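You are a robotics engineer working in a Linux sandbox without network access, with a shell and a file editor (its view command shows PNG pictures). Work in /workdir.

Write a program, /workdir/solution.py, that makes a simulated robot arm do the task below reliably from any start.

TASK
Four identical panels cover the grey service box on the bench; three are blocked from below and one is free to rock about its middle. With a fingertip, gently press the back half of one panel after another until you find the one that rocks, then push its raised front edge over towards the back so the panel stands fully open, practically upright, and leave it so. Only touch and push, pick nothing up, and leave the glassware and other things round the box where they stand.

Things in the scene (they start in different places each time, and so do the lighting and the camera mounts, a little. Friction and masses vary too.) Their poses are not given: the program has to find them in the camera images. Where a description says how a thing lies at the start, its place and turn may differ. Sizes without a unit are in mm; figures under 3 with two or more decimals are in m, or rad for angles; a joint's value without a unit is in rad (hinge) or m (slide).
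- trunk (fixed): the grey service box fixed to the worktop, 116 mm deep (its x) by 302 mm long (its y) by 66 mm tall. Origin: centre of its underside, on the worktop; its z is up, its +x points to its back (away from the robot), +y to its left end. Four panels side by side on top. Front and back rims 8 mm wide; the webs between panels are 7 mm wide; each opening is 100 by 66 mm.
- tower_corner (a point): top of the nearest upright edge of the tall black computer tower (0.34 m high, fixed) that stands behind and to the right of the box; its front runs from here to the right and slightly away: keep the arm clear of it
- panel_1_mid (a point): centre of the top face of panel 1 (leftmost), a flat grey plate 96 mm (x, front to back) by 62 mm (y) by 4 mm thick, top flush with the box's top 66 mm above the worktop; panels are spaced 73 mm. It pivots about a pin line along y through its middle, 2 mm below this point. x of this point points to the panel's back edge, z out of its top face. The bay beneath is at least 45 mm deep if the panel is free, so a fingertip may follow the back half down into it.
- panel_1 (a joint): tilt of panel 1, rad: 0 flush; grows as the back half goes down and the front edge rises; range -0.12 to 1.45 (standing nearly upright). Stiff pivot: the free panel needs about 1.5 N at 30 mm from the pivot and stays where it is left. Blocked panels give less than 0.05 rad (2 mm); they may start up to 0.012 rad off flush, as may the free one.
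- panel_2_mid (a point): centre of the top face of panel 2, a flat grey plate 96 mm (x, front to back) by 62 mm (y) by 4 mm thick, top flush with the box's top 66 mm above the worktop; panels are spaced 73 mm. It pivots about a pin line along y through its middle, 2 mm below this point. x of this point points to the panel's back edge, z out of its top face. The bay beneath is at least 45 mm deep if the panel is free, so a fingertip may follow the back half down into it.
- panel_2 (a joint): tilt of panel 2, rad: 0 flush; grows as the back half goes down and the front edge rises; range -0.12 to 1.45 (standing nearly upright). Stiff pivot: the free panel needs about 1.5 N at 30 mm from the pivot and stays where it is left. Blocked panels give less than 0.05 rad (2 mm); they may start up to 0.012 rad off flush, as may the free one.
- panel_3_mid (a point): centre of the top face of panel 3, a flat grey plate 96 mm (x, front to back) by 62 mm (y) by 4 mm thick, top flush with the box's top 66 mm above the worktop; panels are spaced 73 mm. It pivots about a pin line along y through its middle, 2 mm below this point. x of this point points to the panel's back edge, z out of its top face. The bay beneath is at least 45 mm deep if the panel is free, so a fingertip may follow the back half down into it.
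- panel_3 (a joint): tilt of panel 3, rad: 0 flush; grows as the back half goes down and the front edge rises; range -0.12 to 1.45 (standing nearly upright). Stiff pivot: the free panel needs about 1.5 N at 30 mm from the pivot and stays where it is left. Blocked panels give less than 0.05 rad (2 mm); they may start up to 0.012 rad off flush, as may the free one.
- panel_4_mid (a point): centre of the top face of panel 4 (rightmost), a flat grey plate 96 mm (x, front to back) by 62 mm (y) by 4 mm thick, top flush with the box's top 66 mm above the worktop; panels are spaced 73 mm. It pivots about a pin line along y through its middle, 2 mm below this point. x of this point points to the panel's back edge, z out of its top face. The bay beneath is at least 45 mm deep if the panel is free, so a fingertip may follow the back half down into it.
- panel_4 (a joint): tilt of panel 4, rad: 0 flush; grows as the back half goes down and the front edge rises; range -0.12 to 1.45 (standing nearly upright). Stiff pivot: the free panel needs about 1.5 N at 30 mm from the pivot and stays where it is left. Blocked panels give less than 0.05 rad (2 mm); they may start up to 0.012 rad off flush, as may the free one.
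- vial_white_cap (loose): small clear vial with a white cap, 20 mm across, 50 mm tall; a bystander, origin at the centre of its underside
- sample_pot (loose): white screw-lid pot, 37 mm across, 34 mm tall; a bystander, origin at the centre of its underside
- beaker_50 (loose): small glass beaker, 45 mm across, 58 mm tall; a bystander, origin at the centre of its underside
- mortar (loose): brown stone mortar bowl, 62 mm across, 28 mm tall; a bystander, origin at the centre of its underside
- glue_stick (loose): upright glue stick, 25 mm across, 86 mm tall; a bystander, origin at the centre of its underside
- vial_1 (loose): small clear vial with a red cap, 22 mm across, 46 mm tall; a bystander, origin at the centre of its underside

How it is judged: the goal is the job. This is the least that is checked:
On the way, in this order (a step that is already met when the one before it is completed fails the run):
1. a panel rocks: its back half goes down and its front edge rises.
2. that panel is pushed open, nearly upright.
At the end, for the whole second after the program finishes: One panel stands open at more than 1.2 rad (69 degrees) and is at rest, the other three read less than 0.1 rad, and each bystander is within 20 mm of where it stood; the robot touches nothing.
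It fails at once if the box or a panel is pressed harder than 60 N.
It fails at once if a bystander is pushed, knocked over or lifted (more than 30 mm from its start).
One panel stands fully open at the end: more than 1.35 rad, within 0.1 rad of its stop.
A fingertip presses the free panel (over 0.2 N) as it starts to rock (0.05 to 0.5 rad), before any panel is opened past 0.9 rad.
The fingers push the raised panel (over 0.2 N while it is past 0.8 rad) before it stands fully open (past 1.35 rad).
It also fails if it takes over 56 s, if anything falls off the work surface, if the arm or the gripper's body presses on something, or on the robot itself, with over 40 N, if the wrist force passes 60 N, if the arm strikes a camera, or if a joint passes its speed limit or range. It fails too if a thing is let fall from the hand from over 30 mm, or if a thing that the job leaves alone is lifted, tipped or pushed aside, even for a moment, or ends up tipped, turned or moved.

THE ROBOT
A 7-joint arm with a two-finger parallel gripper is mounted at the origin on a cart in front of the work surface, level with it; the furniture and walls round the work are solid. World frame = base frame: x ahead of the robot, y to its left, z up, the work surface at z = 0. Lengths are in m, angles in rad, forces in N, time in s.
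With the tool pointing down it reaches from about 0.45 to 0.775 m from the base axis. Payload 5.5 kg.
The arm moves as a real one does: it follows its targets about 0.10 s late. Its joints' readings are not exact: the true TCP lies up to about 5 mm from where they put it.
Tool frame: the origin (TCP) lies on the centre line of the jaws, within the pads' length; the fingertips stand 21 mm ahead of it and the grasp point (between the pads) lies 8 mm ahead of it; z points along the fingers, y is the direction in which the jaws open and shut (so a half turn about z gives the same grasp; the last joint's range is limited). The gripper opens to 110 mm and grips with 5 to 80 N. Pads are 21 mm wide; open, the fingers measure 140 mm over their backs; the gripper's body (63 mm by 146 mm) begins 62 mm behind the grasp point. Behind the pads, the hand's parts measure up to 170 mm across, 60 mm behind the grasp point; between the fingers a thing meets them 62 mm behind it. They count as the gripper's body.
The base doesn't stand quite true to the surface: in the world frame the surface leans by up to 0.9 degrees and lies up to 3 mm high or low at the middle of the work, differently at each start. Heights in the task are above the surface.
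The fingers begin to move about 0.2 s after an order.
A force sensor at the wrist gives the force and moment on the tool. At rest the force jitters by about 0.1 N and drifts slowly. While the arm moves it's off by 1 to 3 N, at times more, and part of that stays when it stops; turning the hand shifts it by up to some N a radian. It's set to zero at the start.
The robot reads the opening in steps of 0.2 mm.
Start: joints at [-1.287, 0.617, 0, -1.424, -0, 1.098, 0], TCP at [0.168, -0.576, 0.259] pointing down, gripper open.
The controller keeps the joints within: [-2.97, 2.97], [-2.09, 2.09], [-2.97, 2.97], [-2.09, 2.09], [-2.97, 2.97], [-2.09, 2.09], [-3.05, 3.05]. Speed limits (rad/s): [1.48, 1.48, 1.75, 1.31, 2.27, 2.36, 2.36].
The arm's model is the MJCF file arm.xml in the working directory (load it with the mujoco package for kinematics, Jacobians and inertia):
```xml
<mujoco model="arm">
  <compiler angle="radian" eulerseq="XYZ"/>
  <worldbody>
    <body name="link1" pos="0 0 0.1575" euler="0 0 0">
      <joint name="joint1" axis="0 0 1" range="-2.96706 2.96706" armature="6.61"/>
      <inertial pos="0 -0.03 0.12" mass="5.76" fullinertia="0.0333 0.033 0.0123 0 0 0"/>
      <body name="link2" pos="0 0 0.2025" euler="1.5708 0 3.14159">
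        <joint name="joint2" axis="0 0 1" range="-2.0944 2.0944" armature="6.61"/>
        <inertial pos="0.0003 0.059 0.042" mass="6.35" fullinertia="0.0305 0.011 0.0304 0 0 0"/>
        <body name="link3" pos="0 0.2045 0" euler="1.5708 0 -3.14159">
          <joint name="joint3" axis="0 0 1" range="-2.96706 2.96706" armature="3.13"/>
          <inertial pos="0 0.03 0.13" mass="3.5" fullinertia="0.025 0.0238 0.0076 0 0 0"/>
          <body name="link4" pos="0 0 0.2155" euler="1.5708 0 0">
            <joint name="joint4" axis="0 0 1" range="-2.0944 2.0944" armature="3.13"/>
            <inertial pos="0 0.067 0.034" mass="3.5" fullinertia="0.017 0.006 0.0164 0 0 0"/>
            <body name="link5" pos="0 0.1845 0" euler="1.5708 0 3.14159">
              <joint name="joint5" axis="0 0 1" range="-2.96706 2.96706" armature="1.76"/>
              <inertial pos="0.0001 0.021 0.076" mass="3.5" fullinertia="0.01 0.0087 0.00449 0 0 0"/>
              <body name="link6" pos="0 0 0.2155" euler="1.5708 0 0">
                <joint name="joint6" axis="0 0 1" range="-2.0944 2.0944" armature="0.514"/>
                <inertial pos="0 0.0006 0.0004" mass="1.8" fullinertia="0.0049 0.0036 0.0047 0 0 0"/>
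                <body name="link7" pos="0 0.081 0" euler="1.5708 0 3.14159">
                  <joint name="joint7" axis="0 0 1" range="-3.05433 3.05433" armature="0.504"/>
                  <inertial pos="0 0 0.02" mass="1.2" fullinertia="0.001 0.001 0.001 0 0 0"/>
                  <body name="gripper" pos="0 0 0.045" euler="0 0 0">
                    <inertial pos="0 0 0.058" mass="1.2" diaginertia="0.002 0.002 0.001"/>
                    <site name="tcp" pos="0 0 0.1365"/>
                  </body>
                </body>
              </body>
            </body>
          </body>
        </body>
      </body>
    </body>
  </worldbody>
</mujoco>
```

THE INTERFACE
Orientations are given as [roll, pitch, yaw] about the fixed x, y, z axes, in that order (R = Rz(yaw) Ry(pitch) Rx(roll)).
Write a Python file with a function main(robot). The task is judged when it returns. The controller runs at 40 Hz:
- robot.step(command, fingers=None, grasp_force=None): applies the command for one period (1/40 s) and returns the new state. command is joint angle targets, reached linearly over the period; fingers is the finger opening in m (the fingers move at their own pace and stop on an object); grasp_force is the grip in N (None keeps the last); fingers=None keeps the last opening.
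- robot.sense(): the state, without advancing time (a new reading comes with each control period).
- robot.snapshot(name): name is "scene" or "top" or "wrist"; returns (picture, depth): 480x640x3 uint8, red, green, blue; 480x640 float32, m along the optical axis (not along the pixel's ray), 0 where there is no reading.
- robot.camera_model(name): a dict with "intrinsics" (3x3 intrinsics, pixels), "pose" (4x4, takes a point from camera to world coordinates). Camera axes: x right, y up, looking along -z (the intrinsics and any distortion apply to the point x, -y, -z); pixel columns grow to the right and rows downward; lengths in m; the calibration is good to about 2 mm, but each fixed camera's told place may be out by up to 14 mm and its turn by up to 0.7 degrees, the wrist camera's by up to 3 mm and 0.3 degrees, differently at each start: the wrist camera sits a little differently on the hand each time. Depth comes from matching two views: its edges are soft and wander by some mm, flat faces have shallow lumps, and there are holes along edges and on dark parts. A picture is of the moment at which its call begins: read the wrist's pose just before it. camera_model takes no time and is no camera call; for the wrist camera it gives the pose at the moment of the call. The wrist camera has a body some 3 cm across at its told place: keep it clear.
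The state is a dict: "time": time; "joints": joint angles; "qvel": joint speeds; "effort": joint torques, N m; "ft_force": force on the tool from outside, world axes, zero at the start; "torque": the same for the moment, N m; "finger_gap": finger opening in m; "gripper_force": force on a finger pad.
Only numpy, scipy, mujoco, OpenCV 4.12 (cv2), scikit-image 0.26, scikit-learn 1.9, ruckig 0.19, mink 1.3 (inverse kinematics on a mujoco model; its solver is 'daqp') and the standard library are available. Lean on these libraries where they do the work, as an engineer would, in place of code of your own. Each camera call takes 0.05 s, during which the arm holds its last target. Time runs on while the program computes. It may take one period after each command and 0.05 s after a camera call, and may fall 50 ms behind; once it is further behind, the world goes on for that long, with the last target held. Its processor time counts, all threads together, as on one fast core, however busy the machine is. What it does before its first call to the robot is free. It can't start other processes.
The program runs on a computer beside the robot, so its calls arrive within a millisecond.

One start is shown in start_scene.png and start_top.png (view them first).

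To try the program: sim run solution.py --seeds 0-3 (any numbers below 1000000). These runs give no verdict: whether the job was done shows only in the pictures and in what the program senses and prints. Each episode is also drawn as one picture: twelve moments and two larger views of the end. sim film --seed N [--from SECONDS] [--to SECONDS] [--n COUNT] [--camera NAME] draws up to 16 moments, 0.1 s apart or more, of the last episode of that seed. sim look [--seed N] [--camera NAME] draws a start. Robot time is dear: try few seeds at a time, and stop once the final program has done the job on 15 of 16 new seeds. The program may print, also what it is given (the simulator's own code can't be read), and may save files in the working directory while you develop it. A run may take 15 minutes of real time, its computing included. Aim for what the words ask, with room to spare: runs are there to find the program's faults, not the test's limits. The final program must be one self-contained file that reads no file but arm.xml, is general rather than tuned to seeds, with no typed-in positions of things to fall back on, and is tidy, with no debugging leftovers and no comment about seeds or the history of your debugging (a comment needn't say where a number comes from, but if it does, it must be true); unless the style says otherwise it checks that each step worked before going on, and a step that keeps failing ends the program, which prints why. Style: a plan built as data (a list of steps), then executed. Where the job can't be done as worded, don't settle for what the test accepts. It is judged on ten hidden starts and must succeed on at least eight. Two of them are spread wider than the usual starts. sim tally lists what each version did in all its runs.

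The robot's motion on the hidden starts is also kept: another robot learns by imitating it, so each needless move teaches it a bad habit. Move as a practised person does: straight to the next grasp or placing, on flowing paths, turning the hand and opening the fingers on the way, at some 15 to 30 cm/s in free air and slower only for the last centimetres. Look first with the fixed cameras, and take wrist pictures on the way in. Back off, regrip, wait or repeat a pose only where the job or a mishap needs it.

View /workdir/start_scene.png

View /workdir/start_top.png

```bash
cd /workdir; ls -la; sim --help; nproc
```

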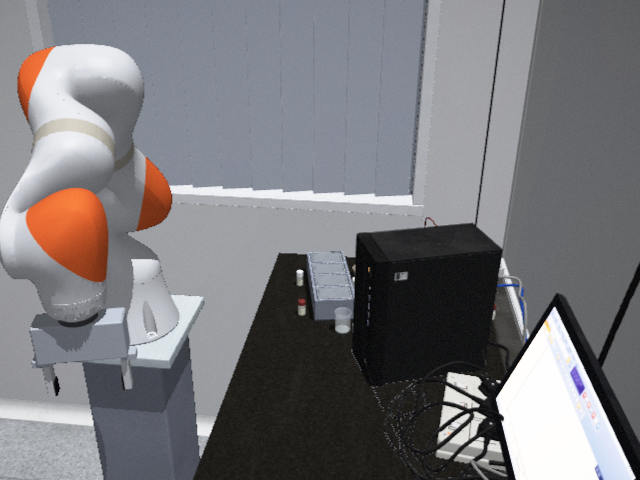

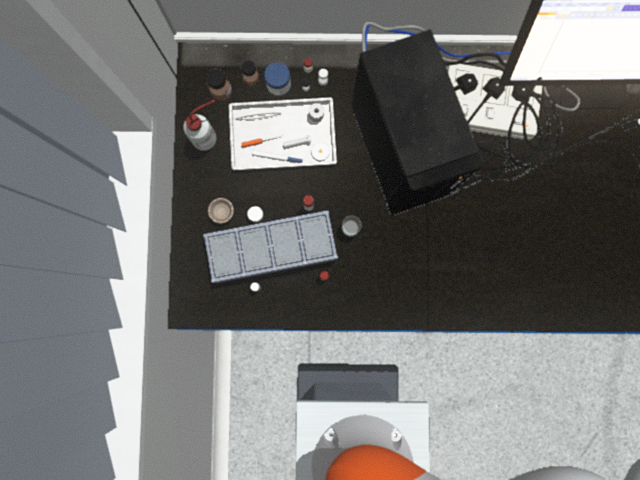

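```text
total 976
drwxr-xr-x  3 agent agent   4096 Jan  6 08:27 .
drwxr-xr-x 23 root  root    4096 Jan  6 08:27 ..
-rw-r--r--  1 agent agent   2241 Jan  1  1970 arm.xml
drwxr-xr-x  2 agent agent   4096 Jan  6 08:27 pics
-rw-r--r--  1 agent agent 461458 Jan  1  1970 start_scene.png
-rw-r--r--  1 agent agent 518672 Jan  1  1970 start_top.png
usage: sim [-h] {run,look,film,tally} ...

positional arguments:
  {run,look,film,tally}

options:
  -h, --help            show this help message and exit
4
```

```bash
cd /workdir; sim run -h; sim look -h; sim film -h; ls pics
cat > grab.py <<'E'
import numpy as np, pickle, time
def main(robot):
    d={}
    s=robot.sense(); print(s)
    for n in ['top','scene','wrist']:
        d[n]=(robot.camera_model(n),)+tuple(robot.snapshot(n)); print(n,d[n][0])
    pickle.dump(d,open('/workdir/g_%d.pkl'%(int(abs(d['top'][0]['pose'][0,3])*1e6)),'wb'))
E
sim run grab.py --seeds 0-3; ls . pics
```

```text
usage: sim run [-h] [--seeds SEEDS] [--film] program

positional arguments:
  program

options:
  -h, --help     show this help message and exit
  --seeds SEEDS
  --film
usage: sim look [-h] [--seed SEED] [--camera CAMERA]

options:
  -h, --help       show this help message and exit
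  --seed SEED
  --camera CAMERA
usage: sim film [-h] [--seed SEED] [--from START] [--to STOP] [--n N]
                [--camera CAMERA]

options:
  -h, --help       show this help message and exit
  --seed SEED
  --from START
  --to STOP
  --n N
  --camera CAMERA
seed 0: ran (1.45 s)
  peaks (forces smoothed over 0.04 s; joint_speed as a share of its limit): {'wrist_N': 0.02, 'joint_speed': 0.0}
  printed:
    {'time': 0.0, 'joints': array([-1.28700508e+00,  6.17297245e-01,  9.60985171e-06, -1.42439764e+00,
           -1.39925244e-08,  1.09828575e+00,  9.51046304e-06]), 'qvel': array([-0.00159019, -0.00016552, -0.00074281,  0.0003707 ,  0.00047419,
            0.00237533,  0.00018775]), 'effort': array([-1.63685253e-01, -6.01661697e+01, -4.70989817e-01,  2.47926993e+01,
           -6.36273313e-01, -3.02672246e-02,  5.23692091e-02]), 'ft_force': array([0., 0., 0.]), 'torque': array([-0.00159974, -0.00103477, -0.00240626]), 'gripper_force': 0.0, 'finger_gap': 0.110432}
    top {'intrinsics': array([[612.2845802 ,   0.        , 317.13589597],
           [  0.        , 612.2845802 , 235.71979613],
           [  0.        ,   0.        ,   1.        ]]), 'pose': array([[-0.00301286,  0.99677338, -0.08021067,  0.41895721],
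           [-0.99996886, -0.00358816, -0.00702919,  0.1090241 ],
           [-0.00729432,  0.080187  ,  0.99675315,  1.52110783],
           [ 0.        ,  0.        ,  0.        ,  1.        ]])}
    scene {'intrinsics': array([[635.9455953 ,   0.        , 318.89008028],
           [  0.        , 635.9455953 , 243.75668472],
           [  0.        ,   0.        ,   1.        ]]), 'pose': array([[ 0.99605002, -0.00826872,  0.08840809,  0.64852957],
           [ 0.08364189,  0.42159006, -0.90292074, -1.46061203],
           [-0.02980597,  0.90674884,  0.4206164 ,  0.94909342],
           [ 0.        ,  0.        ,  0.        ,  1.        ]])}
    wrist {'intrinsics': array([[401.77958108,   0.        , 323.28886058],
           [  0.        , 401.77958108, 238.85349024],
           [  0.        ,   0.        ,   1.        ]]), 'pose': array([[-9.60047026e-01,  2.64971592e-01,  8.99986815e-02,
             2.01486796e-01],
           [-2.79838705e-01, -9.09132128e-01, -3.08494852e-01,
            -6.53130552e-01],
           [ 7.83209543e-05, -3.21354680e-01,  9.46958903e-01,
             3.75464722e-01],
           [ 0.00000000e+00,  0.00000000e+00,  0.00000000e+00,
             1.00000000e+00]])}
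seed 1: ran (1.45 s)
  peaks (forces smoothed over 0.04 s; joint_speed as a share of its limit): {'wrist_N': 0.03, 'joint_speed': 0.0}
  printed:
    {'time': 0.0, 'joints': array([-1.28699889e+00,  6.17303007e-01,  1.21910294e-06, -1.42440375e+00,
            1.80397487e-06,  1.09830207e+00, -2.52263839e-06]), 'qvel': array([-0.00104561, -0.00011203,  0.00118118,  0.00105513,  0.00069282,
            0.0007824 ,  0.00048638]), 'effort': array([ 7.06411077e-01, -6.02878111e+01, -2.75160386e-02,  2.47723731e+01,
           -5.40738318e-01,  9.70649968e-03,  5.14429931e-02]), 'ft_force': array([0., 0., 0.]), 'torque': array([ 0.00237452, -0.0054328 ,  0.00160735]), 'gripper_force': 0.0, 'finger_gap': 0.110432}
    top {'intrinsics': array([[612.2845802 ,   0.        , 317.13589597],
           [  0.        , 612.2845802 , 235.71979613],
           [  0.        ,   0.        ,   1.        ]]), 'pose': array([[-1.89910511e-02,  9.98841084e-01, -4.42247634e-02,
             4.27171953e-01],
           [-9.99818811e-01, -1.89150138e-02,  2.13719976e-03,
             1.15291127e-01],
           [ 1.29821091e-03,  4.42573380e-02,  9.99019320e-01,
             1.50849158e+00],
           [ 0.00000000e+00,  0.00000000e+00,  0.00000000e+00,
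             1.00000000e+00]])}
    scene {'intrinsics': array([[635.9455953 ,   0.        , 318.89008028],
           [  0.        , 635.9455953 , 243.75668472],
           [  0.        ,   0.        ,   1.        ]]), 'pose': array([[ 0.99618263, -0.02729862,  0.08291533,  0.67976334],
           [ 0.08651928,  0.43499543, -0.89626636, -1.43112812],
           [-0.01160095,  0.90001876,  0.43569675,  0.95358425],
           [ 0.        ,  0.        ,  0.        ,  1.        ]])}
    wrist {'intrinsics': array([[401.77958108,   0.        , 323.28886058],
           [  0.        , 401.77958108, 238.85349024],
           [  0.        ,   0.        ,   1.        ]]), 'pose': array([[-9.60047010e-01,  2.64971652e-01,  8.99986785e-02,
             2.01485976e-01],
           [-2.79838761e-01, -9.09132127e-01, -3.08494802e-01,
            -6.53130647e-01],
           [ 7.83127684e-05, -3.21354631e-01,  9.46958919e-01,
             3.75464253e-01],
           [ 0.00000000e+00,  0.00000000e+00,  0.00000000e+00,
             1.00000000e+00]])}
seed 2: ran (1.45 s)
  peaks (forces smoothed over 0.04 s; joint_speed as a share of its limit): {'wrist_N': 0.04, 'joint_speed': 0.0}
  printed:
    {'time': 0.0, 'joints': array([-1.28699073e+00,  6.17303112e-01,  5.08235485e-06, -1.42439841e+00,
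           -4.85697748e-06,  1.09830689e+00,  1.51969457e-06]), 'qvel': array([ 0.00071807,  0.00062635,  0.00067804, -0.00043559,  0.00046881,
            0.00093928,  0.00010829]), 'effort': array([-3.69132355e-01, -6.01181225e+01, -6.27534048e-01,  2.48075379e+01,
           -6.31276154e-01, -2.98160869e-02, -9.05061784e-03]), 'ft_force': array([0., 0., 0.]), 'torque': array([ 0.00059802,  0.00311989, -0.00169921]), 'gripper_force': 0.0, 'finger_gap': 0.110432}
    top {'intrinsics': array([[612.2845802 ,   0.        , 317.13589597],
           [  0.        , 612.2845802 , 235.71979613],
           [  0.        ,   0.        ,   1.        ]]), 'pose': array([[-0.03060061,  0.99597179, -0.08428408,  0.39765215],
           [-0.99937306, -0.03198902, -0.01517181,  0.0866246 ],
           [-0.01780685,  0.08376697,  0.99632626,  1.54430336],
           [ 0.        ,  0.        ,  0.        ,  1.        ]])}
    scene {'intrinsics': array([[635.9455953 ,   0.        , 318.89008028],
           [  0.        , 635.9455953 , 243.75668472],
           [  0.        ,   0.        ,   1.        ]]), 'pose': array([[ 0.99531162, -0.05128398,  0.08200445,  0.6385351 ],
           [ 0.09604614,  0.42415231, -0.90048318, -1.45639449],
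           [ 0.01139799,  0.90413758,  0.42708935,  0.94369768],
           [ 0.        ,  0.        ,  0.        ,  1.        ]])}
    wrist {'intrinsics': array([[401.77958108,   0.        , 323.28886058],
           [  0.        , 401.77958108, 238.85349024],
           [  0.        ,   0.        ,   1.        ]]), 'pose': array([[-9.60047002e-01,  2.64971662e-01,  8.99987338e-02,
             2.01484058e-01],
           [-2.79838789e-01, -9.09132094e-01, -3.08494876e-01,
            -6.53132053e-01],
           [ 7.83371147e-05, -3.21354718e-01,  9.46958890e-01,
             3.75464224e-01],
           [ 0.00000000e+00,  0.00000000e+00,  0.00000000e+00,
             1.00000000e+00]])}
seed 3: ran (1.45 s)
  peaks (forces smoothed over 0.04 s; joint_speed as a share of its limit): {'wrist_N': 0.04, 'joint_speed': 0.0}
  printed:
    {'time': 0.0, 'joints': array([-1.28699667e+00,  6.17302096e-01, -1.06161668e-06, -1.42439895e+00,
            9.89713141e-06,  1.09829897e+00,  3.47771957e-06]), 'qvel': array([ 0.00020674,  0.00031223, -0.00020032, -0.00107195, -0.00013247,
           -0.00084169,  0.00012532]), 'effort': array([-9.16795433e-01, -6.04017332e+01, -8.98429083e-01,  2.46121730e+01,
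           -6.59775041e-01,  3.24983409e-02,  6.33116617e-02]), 'ft_force': array([0., 0., 0.]), 'torque': array([-0.00158035, -0.00219697, -0.00335955]), 'gripper_force': 0.0, 'finger_gap': 0.110432}
    top {'intrinsics': array([[612.2845802 ,   0.        , 317.13589597],
           [  0.        , 612.2845802 , 235.71979613],
           [  0.        ,   0.        ,   1.        ]]), 'pose': array([[-0.01217193,  0.9968001 , -0.0790025 ,  0.39316647],
           [-0.99992034, -0.01239769, -0.00236779,  0.09613793],
           [-0.00333967,  0.07896739,  0.99687161,  1.53455132],
           [ 0.        ,  0.        ,  0.        ,  1.        ]])}
    scene {'intrinsics': array([[635.9455953 ,   0.        , 318.89008028],
           [  0.        , 635.9455953 , 243.75668472],
           [  0.        ,   0.        ,   1.        ]]), 'pose': array([[ 0.993113  , -0.08335045,  0.08233628,  0.6388957 ],
           [ 0.11046299,  0.4319316 , -0.89511621, -1.43715569],
           [ 0.03904469,  0.89804666,  0.43816403,  0.957986  ],
           [ 0.        ,  0.        ,  0.        ,  1.        ]])}
    wrist {'intrinsics': array([[401.77958108,   0.        , 323.28886058],
           [  0.        , 401.77958108, 238.85349024],
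           [  0.        ,   0.        ,   1.        ]]), 'pose': array([[-9.60047053e-01,  2.64971531e-01,  8.99985782e-02,
             2.01485866e-01],
           [-2.79838615e-01, -9.09132213e-01, -3.08494683e-01,
            -6.53130842e-01],
           [ 7.82981147e-05, -3.21354488e-01,  9.46958968e-01,
             3.75464362e-01],
           [ 0.00000000e+00,  0.00000000e+00,  0.00000000e+00,
             1.00000000e+00]])}
4 run
.:
arm.xml
g_393166.pkl
g_397652.pkl
g_418957.pkl
g_427171.pkl
grab.py
pics
start_scene.png
start_top.png

pics:
```

```bash
cd /workdir; cat > v.py <<'E'
import numpy as np,pickle,glob,cv2
def cloud(m,d):
    K=m['intrinsics'];T=m['pose'];v,u=np.mgrid[:480,:640]
    p=np.stack([(u-K[0,2])/K[0,0]*d,-(v-K[1,2])/K[1,1]*d,-d],-1)
    return p@T[:3,:3].T+T[:3,3]
rows=[]
for f in sorted(glob.glob('g_*.pkl')):
    D=pickle.load(open(f,'rb'));m,im,d=D['top'];P=cloud(m,d)
    h=cv2.applyColorMap(np.clip((P[...,2]+.02)/.14*255,0,255).astype('u1'),cv2.COLORMAP_TURBO);h[d==0]=0
    rows.append(np.hstack([cv2.resize(a[120:350,150:470],None,fx=2,fy=2) for a in (im[...,::-1],h)]))
cv2.imwrite('a.png',np.vstack(rows))
cv2.imwrite('b.png',D['wrist'][1][...,::-1])
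E
python v.py
```

View /workdir/a.png

View /workdir/b.png

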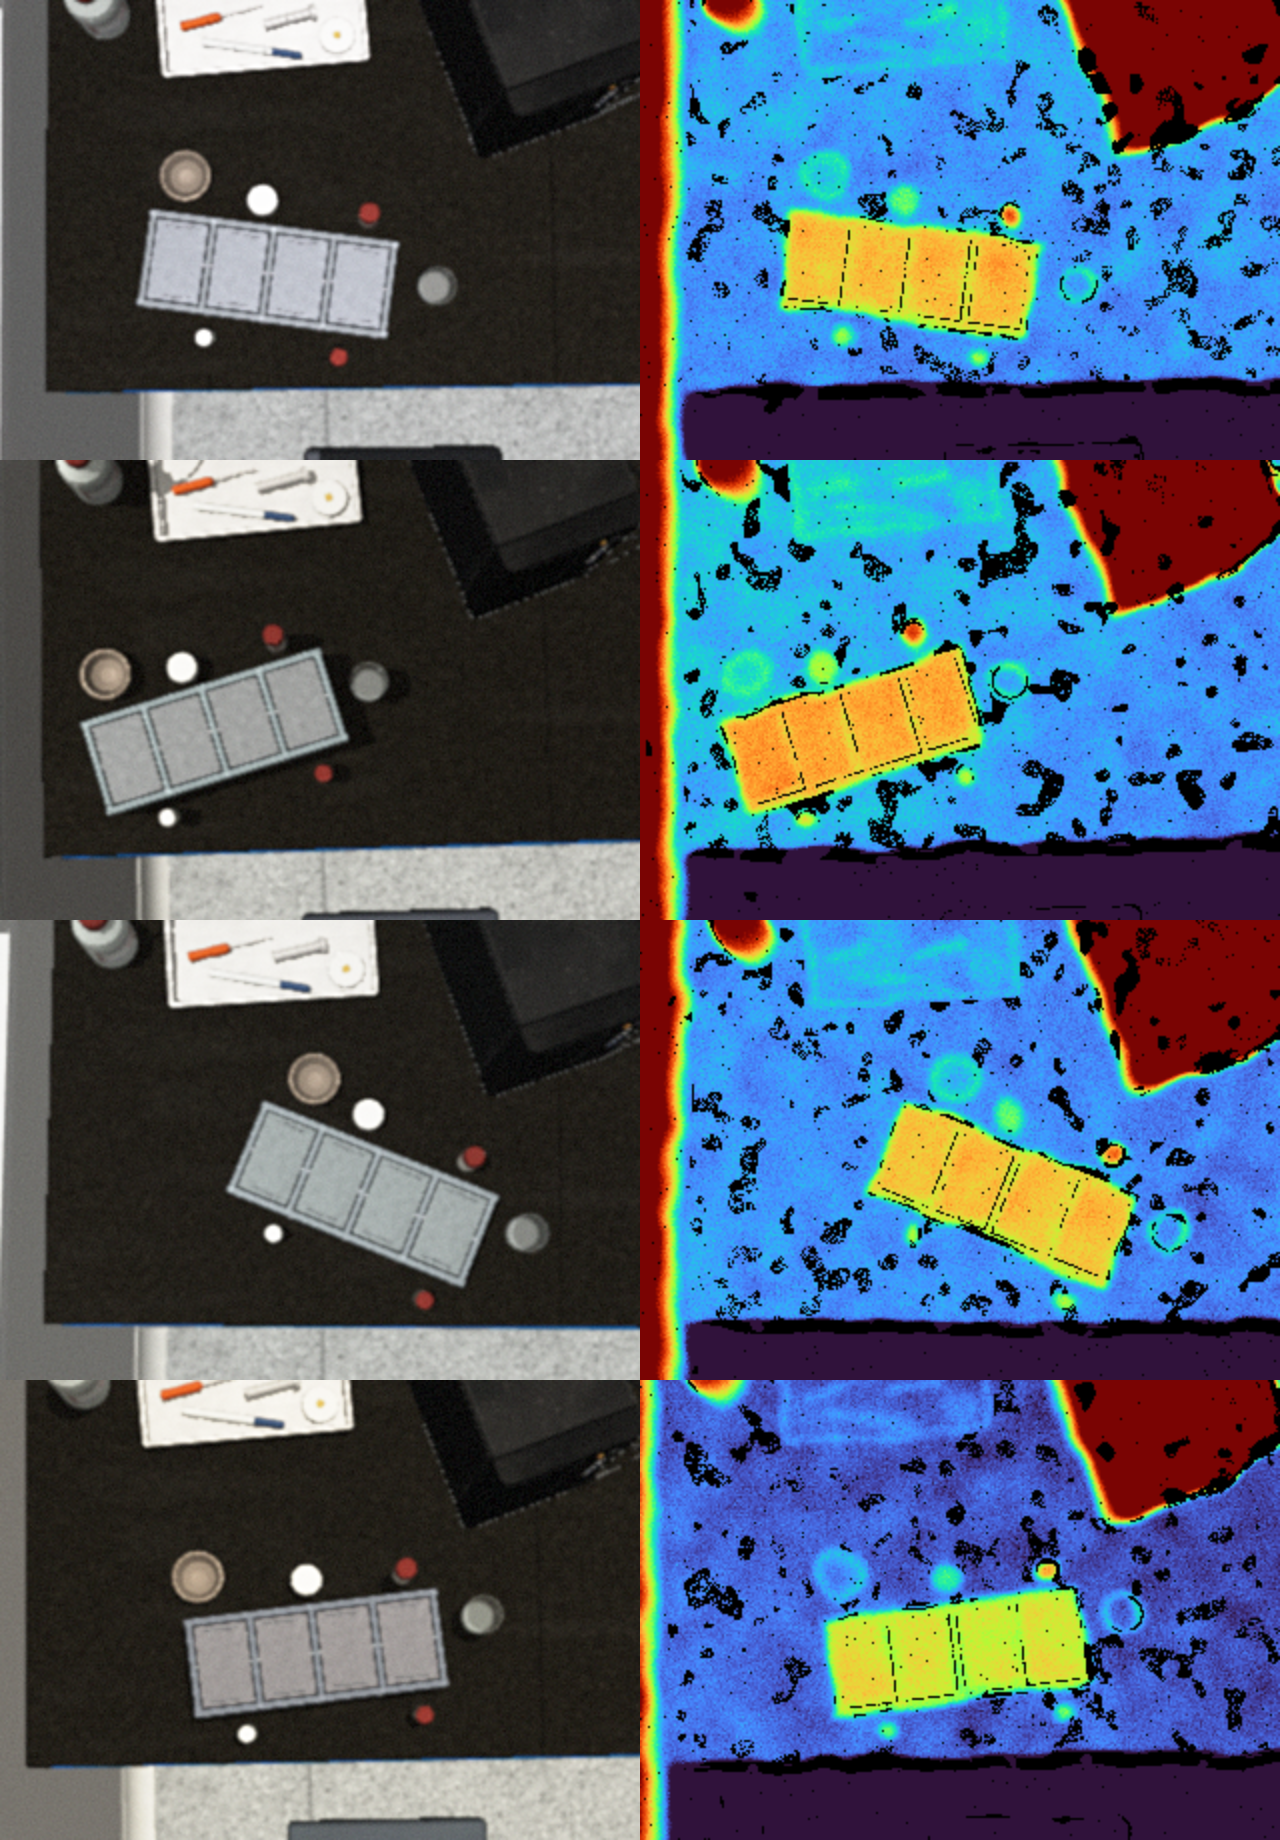

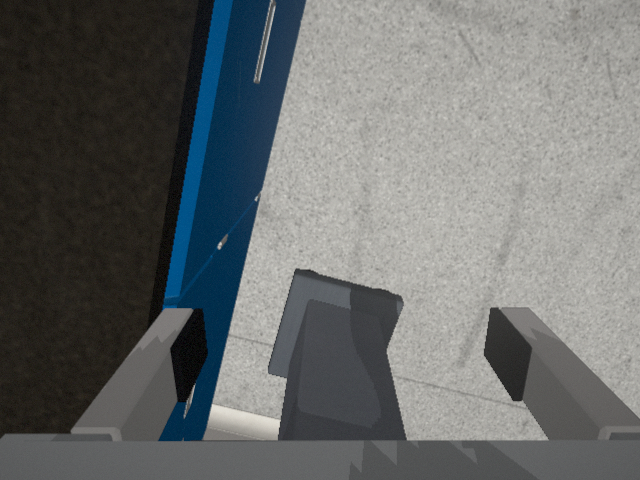

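```bash
cd /workdir; cat > v2.py <<'E'
import numpy as np,pickle,glob,cv2,mujoco
def cloud(m,d):
    K=m['intrinsics'];T=m['pose'];v,u=np.mgrid[:480,:640]
    p=np.stack([(u-K[0,2])/K[0,0]*d,-(v-K[1,2])/K[1,1]*d,-d],-1)
    return p@T[:3,:3].T+T[:3,3]
rows=[]
for f in sorted(glob.glob('g_*.pkl')):
    D=pickle.load(open(f,'rb'));m,im,d=D['top'];P=cloud(m,d)[d>0]
    H=np.full((500,700),-.1); i=((1.0-P[:,0])/.002).astype(int); j=((.6-P[:,1])/.002).astype(int)
    k=(i>=0)&(i<500)&(j>=0)&(j<700); np.maximum.at(H,(i[k],j[k]),P[k,2]); H=cv2.dilate(H,np.ones((2,2)))
    h=cv2.applyColorMap(np.clip((H+.05)/.5*255,0,255).astype('u1'),cv2.COLORMAP_TURBO)
    h[::50]=255;h[:,::50]=255
    cv2.circle(h,(300,500),225,(0,0,255));cv2.circle(h,(300,500),300,(0,0,255))
    rows.append(h)
cv2.imwrite('a.png',np.vstack([np.hstack(rows[:2]),np.hstack(rows[2:])]))
M=mujoco.MjModel.from_xml_path('arm.xml');dd=mujoco.MjData(M);dd.qpos[:]=[-1.287,.6173,0,-1.4244,0,1.0983,0];mujoco.mj_forward(M,dd)
T=np.eye(4);T[:3,:3]=dd.site_xmat[0].reshape(3,3);T[:3,3]=dd.site_xpos[0];print(T.round(3));print((np.linalg.inv(T)@D['wrist'][0]['pose']).round(4))
m,im,d=D['wrist'];P=(cloud(m,d)-T[:3,3])@T[:3,:3];P=P[(d>0)&(d<.25)];print(len(P))
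for z in np.arange(-.06,.03,.005):
    Q=P[(P[:,2]>z)&(P[:,2]<z+.005)&(P[:,1]>0)]
    if len(Q):print(round(z,3),len(Q),np.percentile(Q[:,:2],[2,50,98],axis=0).T.round(4).ravel())
E
python v2.py
```

View /workdir/a.png

```text
[[-0.28   0.96   0.     0.168]
 [ 0.96   0.28  -0.002 -0.576]
 [-0.002  0.    -1.     0.259]
 [ 0.     0.     0.     1.   ]]
[[ 2.000e-04 -9.464e-01 -3.229e-01 -8.360e-02]
 [-1.000e+00 -2.000e-04  0.000e+00  1.050e-02]
 [-1.000e-04  3.229e-01 -9.464e-01 -1.168e-01]
 [ 0.000e+00  0.000e+00  0.000e+00  1.000e+00]]
46332
-0.06 3772 [-0.024  -0.023  -0.0213  0.0014  0.0365  0.0694]
-0.055 373 [-0.0204 -0.0181 -0.0157  0.0026  0.0485  0.0756]
-0.05 224 [-0.0155 -0.013  -0.011   0.0036  0.0628  0.0815]
-0.045 799 [-0.0109 -0.0095 -0.0069  0.0282  0.0661  0.0843]
-0.04 1053 [-0.0105 -0.0092 -0.0022  0.0385  0.0629  0.0798]
-0.035 1032 [-0.0104 -0.009   0.0024  0.0438  0.0615  0.0855]
-0.03 996 [-0.0104 -0.0086  0.0066  0.0588  0.0602  0.0726]
-0.025 911 [-0.0103 -0.0079  0.0104  0.059   0.0602  0.0768]
-0.02 825 [-0.0103 -0.0077  0.0135  0.059   0.0601  0.0734]
-0.015 718 [-0.0104 -0.0078  0.0166  0.0593  0.0605  0.0768]
-0.01 1120 [-0.0104 -0.0047  0.0119  0.0567  0.0598  0.0742]
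-0.005 667 [-0.0105 -0.0089  0.0142  0.0561  0.0586  0.0737]
-0.0 522 [-0.0103 -0.0088  0.0181  0.0563  0.0601  0.0765]
0.005 502 [-0.0102 -0.0088  0.0213  0.0564  0.06    0.0738]
0.01 427 [-0.0101 -0.0088  0.0168  0.0563  0.0602  0.0801]
0.015 213 [-0.0097 -0.0063  0.0324  0.0566  0.0604  0.0979]
0.02 52 [-0.0075  0.0028  0.0524  0.0576  0.0641  0.1477]
0.025 49 [-0.005   0.0069  0.0488  0.0592  0.0667  0.1202]
```

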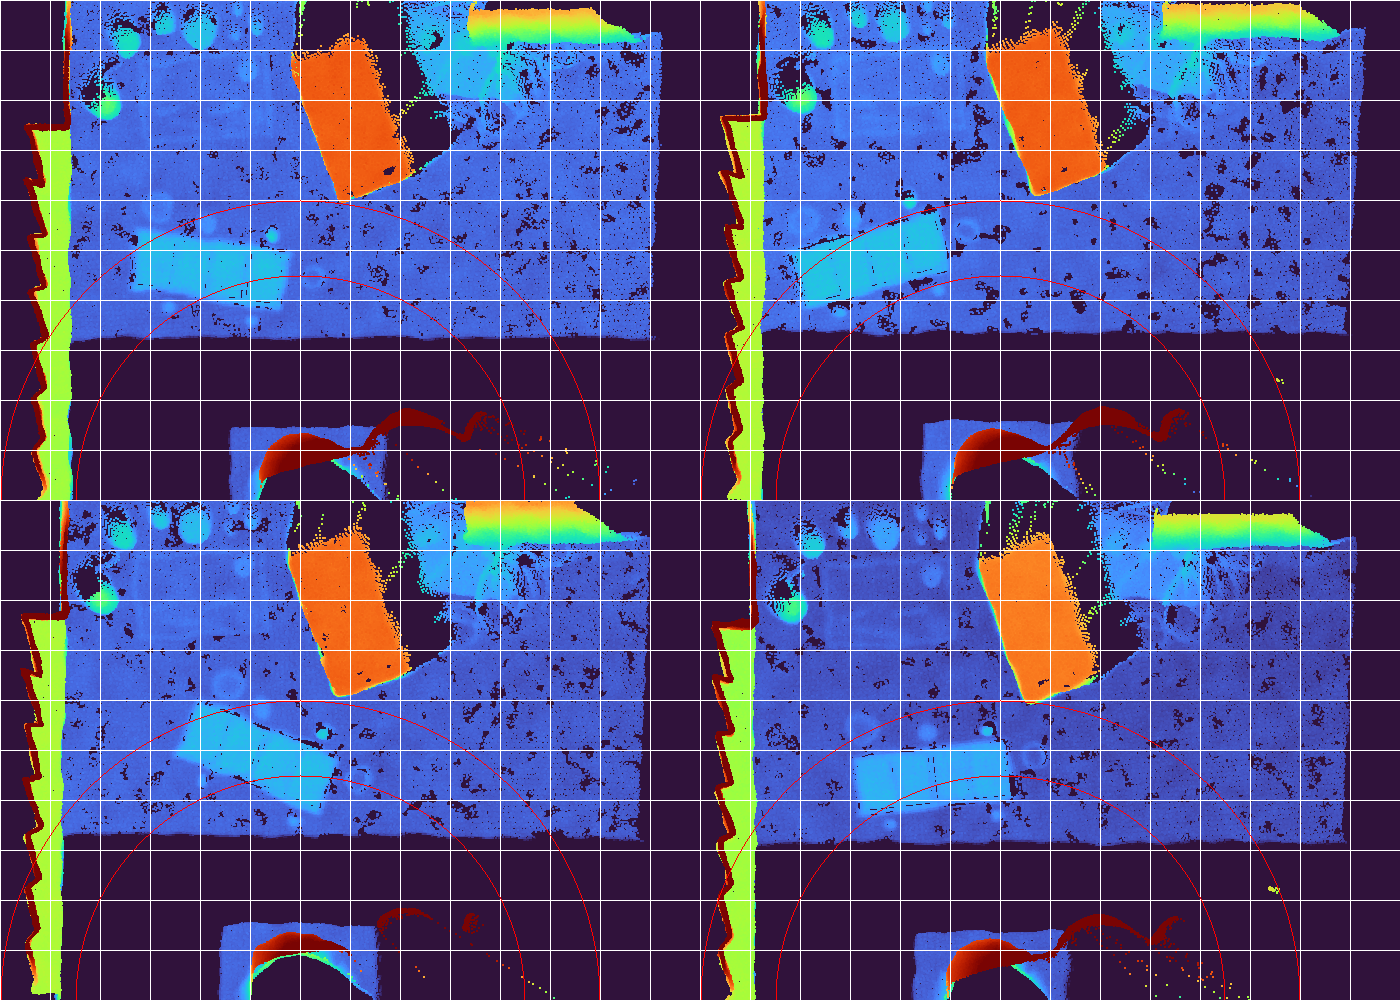

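```bash
cd /workdir; cat > core.py <<'E'
import cv2
import mink
import mujoco
import numpy as np
from scipy.interpolate import BSpline
from scipy.spatial.transform import Rotation
cv2.setNumThreads(1)
DT=1/40
BOX_SIZE=np.array([.116,.302]); BOX_HEIGHT=.066
TIP=.021; SHOULDER=np.array([0,0,.36]); WRIST_TO_TIP=.2835; MIN_FOLD=.428
class Failed(Exception): pass
def point_cloud(camera, depth, stride=1):
    K, T = camera["intrinsics"], camera["pose"]
    v, u = np.mgrid[0:depth.shape[0]:stride, 0:depth.shape[1]:stride]
    d = depth[::stride, ::stride]
    local = np.stack([(u - K[0, 2]) / K[0, 0] * d, (K[1, 2] - v) / K[1, 1] * d, -d], -1)
    points = local @ T[:3, :3].T + T[:3, 3]
    points[d <= 0] = np.nan
    return points
def fit_plane(points, bands):
    plane = np.array([0.0, 0.0, np.median(points[:, 2])])
    A = np.c_[points[:, :2], np.ones(len(points))]
    for band in bands:
        near = np.abs(A @ plane - points[:, 2]) < band
        plane = np.linalg.lstsq(A[near], points[near, 2], rcond=None)[0]
    return plane
def find_box(camera,depth):
    P=point_cloud(camera,depth,2)
    reach=np.hypot(P[...,0],P[...,1])
    work=(reach>.3)&(reach<.85)
    bench=fit_plane(P[work&(np.abs(P[...,2])<.04)],(.02,.01,.005))
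    h=P[...,2]-P[...,:2]@bench[:2]-bench[2]
    level=work&(np.abs(h-BOX_HEIGHT)<.02)
    m=cv2.morphologyEx(level.astype('u1'),cv2.MORPH_CLOSE,np.ones((3,3)))
    m=cv2.morphologyEx(m,cv2.MORPH_OPEN,cv2.getStructuringElement(cv2.MORPH_ELLIPSE,(13,13)))
    n,lab=cv2.connectedComponents(m);out=[]
    for i in range(1,n):
        c,s,a=cv2.minAreaRect(P[(lab==i)&level][:,:2].astype('f4'))
        a=np.radians(a)+(np.pi/2 if s[0]>s[1] else 0); a=(a+np.pi/2)%np.pi-np.pi/2
        out.append((np.abs(np.sort(s)-BOX_SIZE).max(),c,a,np.sort(s)))
    e,c,a,s=min(out,key=lambda o:o[0]);print('box',np.round(c,4),np.degrees(a),s,bench)
    return np.r_[c,np.dot(c,bench[:2])+bench[2]+BOX_HEIGHT],a
def hand_rotation(pose):
    R=Rotation.from_euler('xz',[pose[4],pose[3]]).as_matrix()
    u=pose[:3]-SHOULDER
    a,b=u@R[:,0],u@R[:,2]
    c=(MIN_FOLD**2-u@u-WRIST_TO_TIP**2)/(2*WRIST_TO_TIP)
    lean=np.arcsin(np.clip(c/np.hypot(a,b),-1,1))-np.arctan2(b,a)
    lean=.02*np.logaddexp(0,lean/.02)
    return R@Rotation.from_rotvec([0,lean+np.pi,0]).as_matrix()
class Arm:
    def __init__(s):
        s.model=mujoco.MjModel.from_xml_path('arm.xml');s.cfg=mink.Configuration(s.model);s.fk=mink.Configuration(s.model)
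        s.task=mink.FrameTask('tcp','site',1.0,.3)
        s.post=mink.PostureTask(s.model,cost=[0,0,.05,0,0,0,0]);s.post.set_target(np.zeros(7))
        s.lim=[mink.ConfigurationLimit(s.model,min_distance_from_limits=.02)]
    def start(s,robot):
        s.robot=robot;s.state=robot.sense();s.cfg.update(s.state['joints']);s.log=[]
        p,R=s.tip();s.pose=np.r_[p,np.arctan2(-R[1,0],-R[0,0]),0]
    def tip(s):
        s.fk.update(s.state['joints']);T=s.fk.get_transform_frame_to_world('tcp','site').as_matrix()
        return T[:3,3]+TIP*T[:3,2],T[:3,:3]
    def go(s,pose):
        R=hand_rotation(pose)
        s.task.set_target(mink.SE3.from_rotation_and_translation(mink.SO3.from_matrix(R),pose[:3]-TIP*R[:,2]))
        for _ in range(2): s.cfg.integrate_inplace(mink.solve_ik(s.cfg,[s.task,s.post],DT,'daqp',1e-8,limits=s.lim),DT)
        s.pose=pose.copy();s.state=s.robot.step(s.cfg.q,fingers=0.0,grasp_force=20)
        s.log.append(np.r_[s.state['time'],pose[:3],s.tip()[0],s.state['ft_force'],s.state['finger_gap'],s.state['joints']])
E
cat > exp_main.py <<'E'
import pickle
def main(robot):
    arm=Arm();arm.start(robot);shots=[]
    def shot(n='wrist'):
        c=robot.camera_model(n);shots.append((c,)+tuple(robot.snapshot(n)));return shots[-1]
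    c,im,d=shot('top');o,yaw=find_box(c,d);R=Rotation.from_euler('z',yaw).as_matrix()
    def B(x,y,z):return np.r_[o+R@[x,y,z],yaw,0]
    def move(p,T,snap=()):
        p0=arm.pose.copy();n=int(T/DT)
        for i in range(1,n+1):
            u=i/n;arm.go(p0+(p-p0)*(3*u*u-2*u**3))
            if i in [int(f*n) for f in snap]:shot()
    move(B(.03,-.07,.14),3.5,(.8,.9));move(arm.pose,.5);shot()
    try:
        y=-.0365
        move(B(.025,y,.03),1);move(arm.pose,.3);shot()
        f0=arm.state['ft_force']
        for i in range(130):
            arm.go(arm.pose-[0,0,.015*DT,0,0])
            if arm.state['ft_force'][2]-f0[2]>6:break
        move(arm.pose,.6);shot();move(B(.025,y,.05),.7);move(arm.pose,.3);shot()
    finally: pickle.dump((shots,np.array(arm.log),o,yaw),open('/workdir/e_%d.pkl'%int(c['pose'][0,3]*1e6),'wb'))
E
cat core.py exp_main.py > exp.py; sim run exp.py --seeds 0-1; ls . pics
```

```text
seed 0: ran (11.7 s)
  peaks (forces smoothed over 0.04 s; joint_speed as a share of its limit): {'wrist_N': 3.42, 'joint_speed': 0.44}
  printed:
    box [0.4888 0.0851] -24.347671508789045 [0.11976565 0.29809773] [0.00190813 0.01020085 0.00351526]
seed 1: stopped at 7.28 s: the force at the wrist passed 60 N (7.28 s)
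  peaks (forces smoothed over 0.04 s; joint_speed as a share of its limit): {'wrist_N': 60.92, 'joint_speed': 0.5}
  printed:
    box [0.4446 0.1358] 6.972761154174806 [0.11514733 0.3024759 ] [-0.007789    0.009233   -0.00216828]
seed 0 drawn, picture: /workdir/pics/film_6_0.png
seed 1 drawn, picture: /workdir/pics/film_6_1.png
2 run
.:
a.png
arm.xml
b.png
core.py
e_418957.pkl
e_427171.pkl
exp.py
exp_main.py
g_393166.pkl
g_397652.pkl
g_418957.pkl
g_427171.pkl
grab.py
pics
start_scene.png
start_top.png
v.py
v2.py

pics:
film_6_0.png
film_6_1.png
```

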